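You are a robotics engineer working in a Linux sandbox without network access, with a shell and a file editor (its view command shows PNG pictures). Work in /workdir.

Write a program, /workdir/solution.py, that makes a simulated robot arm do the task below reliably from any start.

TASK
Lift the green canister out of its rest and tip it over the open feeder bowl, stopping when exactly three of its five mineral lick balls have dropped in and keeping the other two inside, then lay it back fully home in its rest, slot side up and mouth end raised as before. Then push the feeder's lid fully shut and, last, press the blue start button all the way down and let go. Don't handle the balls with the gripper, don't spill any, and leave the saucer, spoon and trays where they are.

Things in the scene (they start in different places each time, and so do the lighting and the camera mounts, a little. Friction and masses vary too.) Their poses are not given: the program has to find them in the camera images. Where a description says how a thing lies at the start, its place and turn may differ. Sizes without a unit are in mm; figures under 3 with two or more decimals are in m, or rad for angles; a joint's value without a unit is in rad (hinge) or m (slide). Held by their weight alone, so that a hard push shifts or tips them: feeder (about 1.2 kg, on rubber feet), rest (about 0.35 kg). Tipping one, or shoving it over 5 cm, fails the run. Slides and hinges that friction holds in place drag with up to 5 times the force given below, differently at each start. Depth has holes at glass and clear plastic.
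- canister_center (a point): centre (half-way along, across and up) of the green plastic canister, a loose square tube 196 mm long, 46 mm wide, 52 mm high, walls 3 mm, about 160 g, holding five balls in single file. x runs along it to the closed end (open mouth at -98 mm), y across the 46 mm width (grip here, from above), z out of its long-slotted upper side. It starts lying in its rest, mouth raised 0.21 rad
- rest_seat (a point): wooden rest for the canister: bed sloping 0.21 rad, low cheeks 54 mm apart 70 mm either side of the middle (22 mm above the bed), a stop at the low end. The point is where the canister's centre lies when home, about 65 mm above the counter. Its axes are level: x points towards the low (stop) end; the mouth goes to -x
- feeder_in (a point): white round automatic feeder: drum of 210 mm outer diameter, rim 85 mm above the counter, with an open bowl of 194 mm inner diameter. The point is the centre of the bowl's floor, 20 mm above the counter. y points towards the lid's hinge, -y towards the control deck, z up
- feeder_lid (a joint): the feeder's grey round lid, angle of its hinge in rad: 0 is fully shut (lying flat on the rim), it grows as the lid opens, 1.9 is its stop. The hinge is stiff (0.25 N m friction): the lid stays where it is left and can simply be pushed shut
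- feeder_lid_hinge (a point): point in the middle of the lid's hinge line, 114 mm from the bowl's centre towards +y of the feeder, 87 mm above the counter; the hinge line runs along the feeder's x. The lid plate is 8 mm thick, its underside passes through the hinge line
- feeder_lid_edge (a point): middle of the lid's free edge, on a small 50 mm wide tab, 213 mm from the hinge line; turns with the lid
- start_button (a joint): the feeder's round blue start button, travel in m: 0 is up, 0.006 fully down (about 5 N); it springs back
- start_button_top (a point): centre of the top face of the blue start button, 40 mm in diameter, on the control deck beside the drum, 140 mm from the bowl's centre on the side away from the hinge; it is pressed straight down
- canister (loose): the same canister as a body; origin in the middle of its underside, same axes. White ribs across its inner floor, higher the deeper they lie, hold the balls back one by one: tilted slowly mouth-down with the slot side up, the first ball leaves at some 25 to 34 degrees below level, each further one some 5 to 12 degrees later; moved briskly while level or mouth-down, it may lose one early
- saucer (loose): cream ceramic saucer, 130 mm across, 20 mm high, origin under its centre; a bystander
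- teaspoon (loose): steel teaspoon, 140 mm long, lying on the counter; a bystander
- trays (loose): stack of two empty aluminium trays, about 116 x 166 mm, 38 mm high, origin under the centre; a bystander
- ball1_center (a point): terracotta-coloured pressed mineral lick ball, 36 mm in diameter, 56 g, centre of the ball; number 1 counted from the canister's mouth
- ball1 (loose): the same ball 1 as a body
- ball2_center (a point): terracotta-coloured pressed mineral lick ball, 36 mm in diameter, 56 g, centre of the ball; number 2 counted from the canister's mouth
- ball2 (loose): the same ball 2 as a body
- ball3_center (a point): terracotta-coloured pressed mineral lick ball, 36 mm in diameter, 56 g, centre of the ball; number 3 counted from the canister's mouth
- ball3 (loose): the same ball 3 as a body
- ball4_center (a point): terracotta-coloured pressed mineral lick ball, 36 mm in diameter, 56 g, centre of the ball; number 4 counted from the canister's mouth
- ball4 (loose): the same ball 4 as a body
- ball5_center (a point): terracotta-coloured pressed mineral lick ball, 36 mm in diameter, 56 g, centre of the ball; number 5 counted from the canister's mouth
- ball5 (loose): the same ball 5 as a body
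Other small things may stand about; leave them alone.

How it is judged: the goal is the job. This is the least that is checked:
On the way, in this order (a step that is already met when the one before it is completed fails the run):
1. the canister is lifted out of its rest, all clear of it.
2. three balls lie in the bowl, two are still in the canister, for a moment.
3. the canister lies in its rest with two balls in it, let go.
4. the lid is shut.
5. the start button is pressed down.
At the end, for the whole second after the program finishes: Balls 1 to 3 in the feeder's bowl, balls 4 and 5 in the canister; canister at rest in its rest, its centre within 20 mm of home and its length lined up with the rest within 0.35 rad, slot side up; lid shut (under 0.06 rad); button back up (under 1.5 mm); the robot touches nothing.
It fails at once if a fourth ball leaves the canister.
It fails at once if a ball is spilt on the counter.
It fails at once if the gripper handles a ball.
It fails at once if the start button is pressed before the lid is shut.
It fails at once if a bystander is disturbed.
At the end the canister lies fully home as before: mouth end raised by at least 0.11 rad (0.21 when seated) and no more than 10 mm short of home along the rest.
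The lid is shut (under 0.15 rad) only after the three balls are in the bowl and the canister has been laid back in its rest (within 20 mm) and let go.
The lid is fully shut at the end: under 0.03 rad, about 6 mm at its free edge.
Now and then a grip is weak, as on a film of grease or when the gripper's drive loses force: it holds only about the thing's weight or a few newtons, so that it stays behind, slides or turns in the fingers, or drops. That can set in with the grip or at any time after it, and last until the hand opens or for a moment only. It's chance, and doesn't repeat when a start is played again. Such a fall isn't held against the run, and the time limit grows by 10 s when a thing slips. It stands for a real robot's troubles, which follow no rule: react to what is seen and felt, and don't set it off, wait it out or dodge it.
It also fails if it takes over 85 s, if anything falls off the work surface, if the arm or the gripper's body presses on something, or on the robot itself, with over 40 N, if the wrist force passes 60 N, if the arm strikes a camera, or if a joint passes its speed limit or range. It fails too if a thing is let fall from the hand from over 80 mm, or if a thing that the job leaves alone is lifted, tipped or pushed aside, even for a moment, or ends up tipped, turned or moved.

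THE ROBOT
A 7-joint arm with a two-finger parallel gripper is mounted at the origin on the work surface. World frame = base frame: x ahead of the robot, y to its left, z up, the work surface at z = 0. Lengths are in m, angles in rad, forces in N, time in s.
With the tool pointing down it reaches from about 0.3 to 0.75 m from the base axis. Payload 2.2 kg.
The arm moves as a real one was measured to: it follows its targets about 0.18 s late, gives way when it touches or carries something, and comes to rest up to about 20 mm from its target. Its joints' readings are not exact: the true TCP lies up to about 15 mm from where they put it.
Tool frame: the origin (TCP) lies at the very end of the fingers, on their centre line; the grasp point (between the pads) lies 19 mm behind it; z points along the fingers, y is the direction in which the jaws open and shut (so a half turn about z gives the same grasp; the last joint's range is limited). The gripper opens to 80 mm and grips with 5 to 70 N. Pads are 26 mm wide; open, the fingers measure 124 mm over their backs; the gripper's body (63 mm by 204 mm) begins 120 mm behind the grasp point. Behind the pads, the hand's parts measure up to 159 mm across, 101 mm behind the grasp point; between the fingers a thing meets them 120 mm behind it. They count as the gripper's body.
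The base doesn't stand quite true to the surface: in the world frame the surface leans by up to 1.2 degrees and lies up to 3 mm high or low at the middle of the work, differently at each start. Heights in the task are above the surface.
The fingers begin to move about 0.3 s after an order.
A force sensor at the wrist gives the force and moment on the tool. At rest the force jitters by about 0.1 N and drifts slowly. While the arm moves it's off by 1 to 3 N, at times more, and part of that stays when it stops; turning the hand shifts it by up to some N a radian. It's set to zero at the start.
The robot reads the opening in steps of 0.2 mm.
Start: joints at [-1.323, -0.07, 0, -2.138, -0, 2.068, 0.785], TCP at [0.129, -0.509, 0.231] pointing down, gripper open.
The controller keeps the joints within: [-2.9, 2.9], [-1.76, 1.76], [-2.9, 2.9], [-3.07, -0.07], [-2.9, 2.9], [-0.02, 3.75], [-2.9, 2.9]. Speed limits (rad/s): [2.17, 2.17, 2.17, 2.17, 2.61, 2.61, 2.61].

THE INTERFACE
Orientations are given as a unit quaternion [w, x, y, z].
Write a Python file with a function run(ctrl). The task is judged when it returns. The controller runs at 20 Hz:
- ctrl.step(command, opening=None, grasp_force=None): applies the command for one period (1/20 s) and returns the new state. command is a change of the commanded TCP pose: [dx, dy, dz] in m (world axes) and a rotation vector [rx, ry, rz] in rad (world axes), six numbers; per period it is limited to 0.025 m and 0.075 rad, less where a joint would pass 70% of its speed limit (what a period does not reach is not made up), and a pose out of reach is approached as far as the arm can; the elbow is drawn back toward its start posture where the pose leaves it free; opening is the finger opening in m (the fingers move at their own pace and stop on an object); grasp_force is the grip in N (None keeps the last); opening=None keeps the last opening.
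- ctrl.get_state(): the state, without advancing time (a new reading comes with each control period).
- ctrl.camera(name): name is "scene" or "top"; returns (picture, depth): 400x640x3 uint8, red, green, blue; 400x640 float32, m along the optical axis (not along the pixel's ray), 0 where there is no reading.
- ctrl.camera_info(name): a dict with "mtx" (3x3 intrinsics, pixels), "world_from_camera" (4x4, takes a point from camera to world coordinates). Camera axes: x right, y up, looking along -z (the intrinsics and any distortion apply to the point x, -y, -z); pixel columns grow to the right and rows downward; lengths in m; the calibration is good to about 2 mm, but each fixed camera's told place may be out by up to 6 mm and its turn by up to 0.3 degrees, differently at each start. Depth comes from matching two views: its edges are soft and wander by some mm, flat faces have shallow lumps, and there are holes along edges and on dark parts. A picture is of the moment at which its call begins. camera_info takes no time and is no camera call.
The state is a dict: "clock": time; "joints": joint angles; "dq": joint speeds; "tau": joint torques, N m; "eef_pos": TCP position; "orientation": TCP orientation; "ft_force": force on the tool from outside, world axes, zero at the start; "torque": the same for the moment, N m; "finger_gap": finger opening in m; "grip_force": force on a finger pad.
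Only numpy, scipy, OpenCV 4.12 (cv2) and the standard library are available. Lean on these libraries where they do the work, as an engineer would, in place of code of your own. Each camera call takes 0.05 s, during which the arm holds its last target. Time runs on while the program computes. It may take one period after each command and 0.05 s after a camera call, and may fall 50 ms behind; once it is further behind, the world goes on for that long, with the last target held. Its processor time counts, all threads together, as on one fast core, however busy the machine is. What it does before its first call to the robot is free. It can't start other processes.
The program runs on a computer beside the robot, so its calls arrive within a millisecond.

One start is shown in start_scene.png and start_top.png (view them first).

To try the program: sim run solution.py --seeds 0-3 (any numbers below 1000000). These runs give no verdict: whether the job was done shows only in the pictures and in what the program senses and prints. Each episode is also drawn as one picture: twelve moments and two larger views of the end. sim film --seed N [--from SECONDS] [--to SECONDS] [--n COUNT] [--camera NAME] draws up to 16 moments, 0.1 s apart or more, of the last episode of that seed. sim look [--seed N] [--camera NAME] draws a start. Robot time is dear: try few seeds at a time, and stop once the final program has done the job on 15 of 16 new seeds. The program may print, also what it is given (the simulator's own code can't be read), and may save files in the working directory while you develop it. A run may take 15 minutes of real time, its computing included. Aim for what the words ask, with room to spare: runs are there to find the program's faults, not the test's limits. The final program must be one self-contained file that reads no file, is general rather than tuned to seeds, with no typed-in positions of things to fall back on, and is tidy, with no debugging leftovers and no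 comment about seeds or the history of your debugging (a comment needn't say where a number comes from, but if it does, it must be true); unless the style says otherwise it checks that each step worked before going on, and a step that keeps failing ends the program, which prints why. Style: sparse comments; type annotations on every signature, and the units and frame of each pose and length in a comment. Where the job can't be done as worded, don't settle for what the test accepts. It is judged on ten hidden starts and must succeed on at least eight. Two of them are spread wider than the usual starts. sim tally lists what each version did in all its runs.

View /workdir/start_scene.png

View /workdir/start_top.png

```bash
cd /workdir; ls -la; sim --help; sim run --help; sim film --help; sim look --help; nproc; python3 -V; python3 -c "import scipy,numpy,cv2;print(scipy.__version__,numpy.__version__)"; python3 -c "import matplotlib"
```

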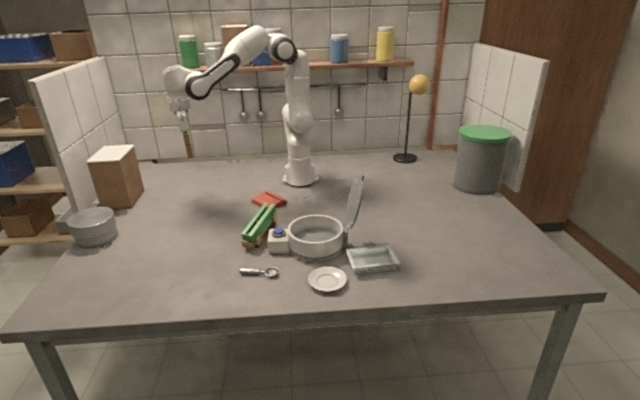

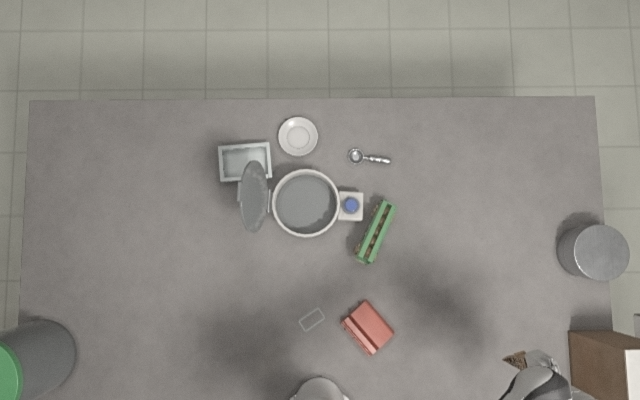

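```text
total 624
drwxr-xr-x  3 agent agent   4096 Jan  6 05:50 .
drwxr-xr-x 23 root  root    4096 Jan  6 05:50 ..
drwxr-xr-x  2 agent agent   4096 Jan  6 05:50 pics
-rw-r--r--  1 agent agent 327637 Jan  1  1970 start_scene.png
-rw-r--r--  1 agent agent 295266 Jan  1  1970 start_top.png
usage: sim [-h] {run,look,film,tally} ...

positional arguments:
  {run,look,film,tally}

options:
  -h, --help            show this help message and exit
usage: sim run [-h] [--seeds SEEDS] [--film] program

positional arguments:
  program

options:
  -h, --help     show this help message and exit
  --seeds SEEDS
  --film
usage: sim film [-h] [--seed SEED] [--from START] [--to STOP] [--n N]
                [--camera CAMERA]

options:
  -h, --help       show this help message and exit
  --seed SEED
  --from START
  --to STOP
  --n N
  --camera CAMERA
usage: sim look [-h] [--seed SEED] [--camera CAMERA]

options:
  -h, --help       show this help message and exit
  --seed SEED
  --camera CAMERA
4
Python 3.13.15
1.16.1 2.3.5
Traceback (most recent call last):
  File "<string>", line 1, in <module>
    import matplotlib
ModuleNotFoundError: No module named 'matplotlib'
```

```bash
cd /workdir; mkdir -p data; cat > grab.py <<'E'
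import numpy as np, os, time
def run(ctrl):
    s=ctrl.get_state(); 
    d={}
    for c in ("scene","top"):
        L=[ctrl.camera(c) for _ in range(4)]
        d[c+"_rgb"]=np.array([l[0] for l in L]); d[c+"_d"]=np.array([l[1] for l in L])
        i=ctrl.camera_info(c); d[c+"_K"]=np.array(i["mtx"]); d[c+"_T"]=np.array(i["world_from_camera"])
        print(c,i)
    print(s, os.getcwd())
    n=len([f for f in os.listdir("data") if f.startswith("s")])
    np.savez_compressed("data/s%d.npz"%int(abs(d["top_T"][0,3])*1e6),**d)
    print("saved",int(abs(d["top_T"][0,3])*1e6))
E
time sim run grab.py --seeds 0-7; ls data pics
```

```text
seed 0: ran (2.37 s, 0.67 s of it while the program computed)
  peaks (forces smoothed over 0.04 s; joint_speed as a share of its limit): {'wrist_N': 0.06, 'joint_speed': 0.0}
  printed:
    scene {'mtx': array([[404.02346177,   0.        , 313.72549704],
           [  0.        , 404.02346177, 206.44606506],
           [  0.        ,   0.        ,   1.        ]]), 'world_from_camera': array([[ 0.05927754, -0.46992186,  0.8807154 ,  1.91960851],
           [ 0.99808873,  0.01246399, -0.0605271 , -0.05729818],
           [ 0.01746578,  0.88262002,  0.46976255,  0.88653426],
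           [ 0.        ,  0.        ,  0.        ,  1.        ]])}
    top {'mtx': array([[419.08289017,   0.        , 309.52153749],
           [  0.        , 419.08289017, 201.79073973],
           [  0.        ,   0.        ,   1.        ]]), 'world_from_camera': array([[-0.00734221,  0.99399038, -0.10922099,  0.48973569],
           [-0.99993088, -0.00830095, -0.00832587,  0.00619197],
           [-0.00918247,  0.10915231,  0.99398262,  1.3514241 ],
           [ 0.        ,  0.        ,  0.        ,  1.        ]])}
    {'clock': 0.0, 'joints': array([-1.32301077e+00, -6.19982700e-02,  2.28517763e-05, -2.13731774e+00,
           -1.29380967e-06,  2.06788138e+00,  7.85020724e-01]), 'dq': array([-1.14601416e-03, -1.29973831e-03, -1.20435043e-03, -1.10459986e-03,
           -6.09053887e-05,  1.94181937e-03,  4.45016216e-04]), 'tau': array([ -0.09208843, -28.99213172,  -0.11899247,  23.35032687,
             0.56594246,   2.59210066,  -0.04110901]), 'eef_pos': array([ 0.12864211, -0.50845118,  0.22715769]), 'orientation': array([-0.00228355,  0.78906373, -0.61430009, -0.00293541]), 'ft_force': array([0., 0., 0.]), 'torque': array([-0.00392296, -0.00253751, -0.00590075]), 'grip_force': 0.0, 'finger_gap': 0.080556} /workdir
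    saved 489735
seed 1: ran (2.29 s, 0.59 s of it while the program computed)
  peaks (forces smoothed over 0.04 s; joint_speed as a share of its limit): {'wrist_N': 0.05, 'joint_speed': 0.0}
  printed:
    scene {'mtx': array([[404.02346177,   0.        , 313.72549704],
           [  0.        , 404.02346177, 206.44606506],
           [  0.        ,   0.        ,   1.        ]]), 'world_from_camera': array([[ 0.07962384, -0.43917734,  0.89486497,  1.93592223],
           [ 0.99680503,  0.02939927, -0.0742659 , -0.0679194 ],
           [ 0.00630752,  0.89791923,  0.44011506,  0.82497037],
           [ 0.        ,  0.        ,  0.        ,  1.        ]])}
    top {'mtx': array([[419.08289017,   0.        , 309.52153749],
           [  0.        , 419.08289017, 201.79073973],
           [  0.        ,   0.        ,   1.        ]]), 'world_from_camera': array([[-2.01014942e-02,  9.94565168e-01, -1.02157016e-01,
             4.94475372e-01],
           [-9.99796401e-01, -2.01758140e-02,  3.05800835e-04,
             3.33124472e-02],
           [-1.75696209e-03,  1.02142364e-01,  9.94768240e-01,
             1.37190795e+00],
           [ 0.00000000e+00,  0.00000000e+00,  0.00000000e+00,
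             1.00000000e+00]])}
    {'clock': 0.0, 'joints': array([-1.32299749e+00, -6.20092975e-02,  3.83893591e-06, -2.13733551e+00,
            3.26969245e-06,  2.06791330e+00,  7.84994420e-01]), 'dq': array([-0.00077946,  0.00029599,  0.00111872,  0.00106749,  0.0005661 ,
            0.00105704,  0.00059811]), 'tau': array([  0.4500124 , -29.16696713,   0.45398375,  23.32034718,
             0.59779996,   2.58214666,  -0.04267885]), 'eef_pos': array([ 0.12864123, -0.50845509,  0.227158  ]), 'orientation': array([-0.00227791,  0.78906943, -0.61429285, -0.00292385]), 'ft_force': array([0., 0., 0.]), 'torque': array([ 0.00582292, -0.01332257,  0.00394162]), 'grip_force': 0.0, 'finger_gap': 0.080556} /workdir
    saved 494475
seed 2: ran (2.23 s, 0.53 s of it while the program computed)
  peaks (forces smoothed over 0.04 s; joint_speed as a share of its limit): {'wrist_N': 0.06, 'joint_speed': 0.0}
  printed:
    scene {'mtx': array([[404.02346177,   0.        , 313.72549704],
           [  0.        , 404.02346177, 206.44606506],
           [  0.        ,   0.        ,   1.        ]]), 'world_from_camera': array([[ 0.05709965, -0.4685642 ,  0.88158223,  1.93552697],
           [ 0.99834622,  0.03269549, -0.04728462, -0.05337297],
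           [-0.00666788,  0.88282422,  0.4696562 ,  0.87400158],
           [ 0.        ,  0.        ,  0.        ,  1.        ]])}
    top {'mtx': array([[419.08289017,   0.        , 309.52153749],
           [  0.        , 419.08289017, 201.79073973],
           [  0.        ,   0.        ,   1.        ]]), 'world_from_camera': array([[ 0.01447933,  0.9929283 , -0.11782927,  0.47835417],
           [-0.9998227 ,  0.01579611,  0.01024912,  0.02968745],
           [ 0.01203789,  0.11765998,  0.99298098,  1.37433581],
           [ 0.        ,  0.        ,  0.        ,  1.        ]])}
    {'clock': 0.0, 'joints': array([-1.32297971e+00, -6.19806701e-02,  3.20343893e-05, -2.13731812e+00,
           -1.24694958e-05,  2.06792743e+00,  7.85003197e-01]), 'dq': array([5.42597036e-04, 7.27990896e-04, 3.80892660e-04, 1.33661634e-05,
           4.86285508e-04, 5.86189716e-04, 2.61816812e-04]), 'tau': array([ -0.22216296, -28.9449541 ,  -0.28031679,  23.36179067,
             0.57042623,   2.59798919,  -0.06766992]), 'eef_pos': array([ 0.12866302, -0.50845867,  0.22715223]), 'orientation': array([-0.00227081,  0.78908316, -0.61427522, -0.00292754]), 'ft_force': array([0., 0., 0.]), 'torque': array([ 0.00146648,  0.00765073, -0.00416687]), 'grip_force': 0.0, 'finger_gap': 0.080556} /workdir
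    saved 478354
seed 3: ran (2.28 s, 0.57 s of it while the program computed)
  peaks (forces smoothed over 0.04 s; joint_speed as a share of its limit): {'wrist_N': 0.12, 'joint_speed': 0.0}
  printed:
    scene {'mtx': array([[404.02346177,   0.        , 313.72549704],
           [  0.        , 404.02346177, 206.44606506],
           [  0.        ,   0.        ,   1.        ]]), 'world_from_camera': array([[ 6.03793395e-02, -4.85518703e-01,  8.72138707e-01,
             1.92028065e+00],
           [ 9.98175501e-01,  2.93152333e-02, -5.27852772e-02,
            -6.17921980e-02],
           [ 6.12896461e-05,  8.73734631e-01,  4.86402909e-01,
             8.95612384e-01],
           [ 0.00000000e+00,  0.00000000e+00,  0.00000000e+00,
             1.00000000e+00]])}
    top {'mtx': array([[419.08289017,   0.        , 309.52153749],
           [  0.        , 419.08289017, 201.79073973],
           [  0.        ,   0.        ,   1.        ]]), 'world_from_camera': array([[ 0.02355662,  0.99424424, -0.10451543,  0.46894987],
           [-0.99963708,  0.0220589 , -0.01546312,  0.02405685],
           [-0.01306862,  0.10484175,  0.99440305,  1.37126339],
           [ 0.        ,  0.        ,  0.        ,  1.        ]])}
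    {'clock': 0.0, 'joints': array([-1.32299287e+00, -6.20152514e-02,  7.87743300e-05, -2.13732191e+00,
            1.98593146e-05,  2.06790582e+00,  7.85007623e-01]), 'dq': array([ 3.90602824e-05,  1.01442966e-03, -4.42288612e-04, -3.44042832e-05,
            2.44314771e-04, -7.48702683e-04,  5.85421060e-05]), 'tau': array([ -0.58117624, -29.23613804,  -0.67351978,  23.2465141 ,
             0.55678804,   2.58564958,  -0.03337499]), 'eef_pos': array([ 0.12868588, -0.50844801,  0.22716676]), 'orientation': array([-0.00227798,  0.78908733, -0.61426989, -0.00291614]), 'ft_force': array([0., 0., 0.]), 'torque': array([-0.0038754 , -0.00538751, -0.00823844]), 'grip_force': 0.0, 'finger_gap': 0.080556} /workdir
    saved 468949
seed 4: ran (2.33 s, 0.63 s of it while the program computed)
  peaks (forces smoothed over 0.04 s; joint_speed as a share of its limit): {'wrist_N': 0.06, 'joint_speed': 0.0}
  printed:
    scene {'mtx': array([[404.02346177,   0.        , 313.72549704],
           [  0.        , 404.02346177, 206.44606506],
           [  0.        ,   0.        ,   1.        ]]), 'world_from_camera': array([[ 0.06308468, -0.44095812,  0.89530791,  1.94557589],
           [ 0.9979216 ,  0.03968691, -0.05076834, -0.0285637 ],
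           [-0.01314529,  0.89664981,  0.44254527,  0.85947651],
           [ 0.        ,  0.        ,  0.        ,  1.        ]])}
    top {'mtx': array([[419.08289017,   0.        , 309.52153749],
           [  0.        , 419.08289017, 201.79073973],
           [  0.        ,   0.        ,   1.        ]]), 'world_from_camera': array([[ 0.01183095,  0.99390031, -0.10964582,  0.48898807],
           [-0.99987381,  0.01059635, -0.01183569,  0.02356093],
           [-0.01060165,  0.10977201,  0.99390025,  1.37786152],
           [ 0.        ,  0.        ,  0.        ,  1.        ]])}
    {'clock': 0.0, 'joints': array([-1.32299462e+00, -6.20193677e-02,  7.23098038e-06, -2.13731558e+00,
            6.11702739e-06,  2.06790324e+00,  7.84978497e-01]), 'dq': array([-2.42329426e-04, -3.25721408e-04, -2.01012037e-04,  7.49026871e-04,
            6.42502351e-04,  7.00203681e-05, -1.72984364e-06]), 'tau': array([  0.34427838, -29.30281705,   0.30408491,  23.26950303,
             0.56654491,   2.59947258,  -0.07507959]), 'eef_pos': array([ 0.12864661, -0.50846035,  0.22717163]), 'orientation': array([-0.0022727 ,  0.78907585, -0.61428466, -0.00291526]), 'ft_force': array([0., 0., 0.]), 'torque': array([ 0.01530222, -0.0109907 ,  0.01643284]), 'grip_force': 0.0, 'finger_gap': 0.080556} /workdir
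    saved 488988
seed 5: ran (2.24 s, 0.54 s of it while the program computed)
  peaks (forces smoothed over 0.04 s; joint_speed as a share of its limit): {'wrist_N': 0.05, 'joint_speed': 0.0}
  printed:
    scene {'mtx': array([[404.02346177,   0.        , 313.72549704],
           [  0.        , 404.02346177, 206.44606506],
           [  0.        ,   0.        ,   1.        ]]), 'world_from_camera': array([[ 0.05344668, -0.46126106,  0.88565325,  1.92594525],
           [ 0.99791899, -0.00736613, -0.06405799, -0.0745719 ],
           [ 0.03607129,  0.88723389,  0.45990748,  0.8680814 ],
           [ 0.        ,  0.        ,  0.        ,  1.        ]])}
    top {'mtx': array([[419.08289017,   0.        , 309.52153749],
           [  0.        , 419.08289017, 201.79073973],
           [  0.        ,   0.        ,   1.        ]]), 'world_from_camera': array([[-1.61574750e-02,  9.94380264e-01, -1.04627083e-01,
             4.82218978e-01],
           [-9.99869373e-01, -1.61121835e-02,  1.27813080e-03,
             2.02686675e-02],
           [-4.14822729e-04,  1.04634068e-01,  9.94510704e-01,
             1.36022583e+00],
           [ 0.00000000e+00,  0.00000000e+00,  0.00000000e+00,
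             1.00000000e+00]])}
    {'clock': 0.0, 'joints': array([-1.32299146e+00, -6.19832036e-02,  1.25392280e-05, -2.13733874e+00,
            7.44201148e-06,  2.06789223e+00,  7.84974363e-01]), 'dq': array([-6.32321656e-04, -8.20512038e-04,  3.72873512e-04,  8.04581963e-04,
            6.43857636e-04, -1.28200223e-03, -1.13408709e-06]), 'tau': array([ -0.12258282, -28.86320374,  -0.16843059,  23.35778893,
             0.55709628,   2.6011867 ,  -0.03084624]), 'eef_pos': array([ 0.12864697, -0.50844257,  0.22714102]), 'orientation': array([-0.00229463,  0.78907942, -0.61427986, -0.00294276]), 'ft_force': array([0., 0., 0.]), 'torque': array([-0.00129321,  0.00346152,  0.00554886]), 'grip_force': 0.0, 'finger_gap': 0.080556} /workdir
    saved 482218
seed 6: ran (2.44 s, 0.74 s of it while the program computed)
  peaks (forces smoothed over 0.04 s; joint_speed as a share of its limit): {'wrist_N': 0.07, 'joint_speed': 0.0}
  printed:
    scene {'mtx': array([[404.02346177,   0.        , 313.72549704],
           [  0.        , 404.02346177, 206.44606506],
           [  0.        ,   0.        ,   1.        ]]), 'world_from_camera': array([[ 0.0689046 , -0.45486924,  0.88788858,  1.93335729],
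           [ 0.99761   ,  0.02682968, -0.06367457, -0.05624611],
           [ 0.00514184,  0.890154  ,  0.45563079,  0.86111964],
           [ 0.        ,  0.        ,  0.        ,  1.        ]])}
    top {'mtx': array([[419.08289017,   0.        , 309.52153749],
           [  0.        , 419.08289017, 201.79073973],
           [  0.        ,   0.        ,   1.        ]]), 'world_from_camera': array([[ 1.27192933e-02,  9.96740276e-01, -7.96683218e-02,
             5.28343412e-01],
           [-9.99918840e-01,  1.26207071e-02, -1.74089224e-03,
             1.29047955e-02],
           [-7.29746862e-04,  7.96839989e-02,  9.96819907e-01,
             1.36705904e+00],
           [ 0.00000000e+00,  0.00000000e+00,  0.00000000e+00,
             1.00000000e+00]])}
    {'clock': 0.0, 'joints': array([-1.32301202e+00, -6.20137999e-02,  3.29226359e-06, -2.13732904e+00,
           -1.57313731e-05,  2.06792429e+00,  7.84997597e-01]), 'dq': array([ 1.00726711e-04, -2.39348519e-04, -2.97146209e-04,  3.91929148e-04,
            4.42843999e-04, -2.64392151e-04,  2.26516503e-05]), 'tau': array([  0.37649819, -29.07003704,   0.33942531,  23.32447564,
             0.55373896,   2.5962708 ,  -0.06007257]), 'eef_pos': array([ 0.12863093, -0.50846459,  0.22716429]), 'orientation': array([-0.00226462,  0.78906665, -0.61429647, -0.00292028]), 'ft_force': array([0., 0., 0.]), 'torque': array([0.00673212, 0.00244989, 0.0031224 ]), 'grip_force': 0.0, 'finger_gap': 0.080556} /workdir
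    saved 528343
seed 7: ran (2.3 s, 0.6 s of it while the program computed)
  peaks (forces smoothed over 0.04 s; joint_speed as a share of its limit): {'wrist_N': 0.05, 'joint_speed': 0.0}
  printed:
    scene {'mtx': array([[404.02346177,   0.        , 313.72549704],
           [  0.        , 404.02346177, 206.44606506],
           [  0.        ,   0.        ,   1.        ]]), 'world_from_camera': array([[ 0.07785578, -0.46071576,  0.88412639,  1.90554636],
           [ 0.99693798,  0.04246157, -0.06566331, -0.07845093],
           [-0.00728927,  0.88653145,  0.46261092,  0.85812897],
           [ 0.        ,  0.        ,  0.        ,  1.        ]])}
    top {'mtx': array([[419.08289017,   0.        , 309.52153749],
           [  0.        , 419.08289017, 201.79073973],
           [  0.        ,   0.        ,   1.        ]]), 'world_from_camera': array([[ 2.99233908e-02,  9.90925697e-01, -1.31037601e-01,
             4.55874162e-01],
           [-9.99139827e-01,  2.58875974e-02, -3.23950219e-02,
             3.94340568e-04],
           [-2.87088111e-02,  1.31894255e-01,  9.90847975e-01,
             1.35369612e+00],
           [ 0.00000000e+00,  0.00000000e+00,  0.00000000e+00,
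             1.00000000e+00]])}
    {'clock': 0.0, 'joints': array([-1.32300729e+00, -6.19771200e-02,  4.95490556e-05, -2.13734400e+00,
            4.55087495e-06,  2.06789650e+00,  7.84996868e-01]), 'dq': array([-3.66814133e-05,  2.38234923e-04,  4.27247834e-04, -8.00591366e-04,
            2.33691553e-04,  1.16820433e-03, -4.95338363e-04]), 'tau': array([ -0.35111076, -28.93863658,  -0.4854635 ,  23.39421418,
             0.55264496,   2.57156387,  -0.03783037]), 'eef_pos': array([ 0.12865643, -0.50843858,  0.22713577]), 'orientation': array([-0.00229484,  0.7890794 , -0.61427986, -0.00294709]), 'ft_force': array([0., 0., 0.]), 'torque': array([-0.00821772,  0.00550328,  0.01490875]), 'grip_force': 0.0, 'finger_gap': 0.080556} /workdir
    saved 455874
8 run
data:
s455874.npz
s468949.npz
s478354.npz
s482218.npz
s488988.npz
s489735.npz
s494475.npz
s528343.npz

pics:

real	0m25.546s
user	0m0.035s
sys	0m0.027s
```

```bash
cd /workdir; cat > view.py <<'E'
import numpy as np, cv2, glob
fs=["489735","494475","478354","468949","488988","482218","528343","455874"]
import os
for i,f in enumerate(fs):
    if os.path.exists(f"data/s{f}.npz"): os.rename(f"data/s{f}.npz",f"data/start{i}.npz")
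T=[];S=[]
for i in range(8):
    d=np.load(f"data/start{i}.npz")
    T.append(cv2.resize(d["top_rgb"][0][80:380,170:470,::-1],None,fx=1.6,fy=1.6,interpolation=cv2.INTER_CUBIC))
    S.append(cv2.resize(d["scene_rgb"][0][150:330,200:440,::-1],None,fx=2,fy=2,interpolation=cv2.INTER_CUBIC))
cv2.imwrite("a.png",np.vstack([np.hstack(T[:4]),np.hstack(T[4:])]))
cv2.imwrite("b.png",np.vstack([np.hstack(S[:4]),np.hstack(S[4:])]))
E
python3 view.py
```

View /workdir/a.png

View /workdir/b.png

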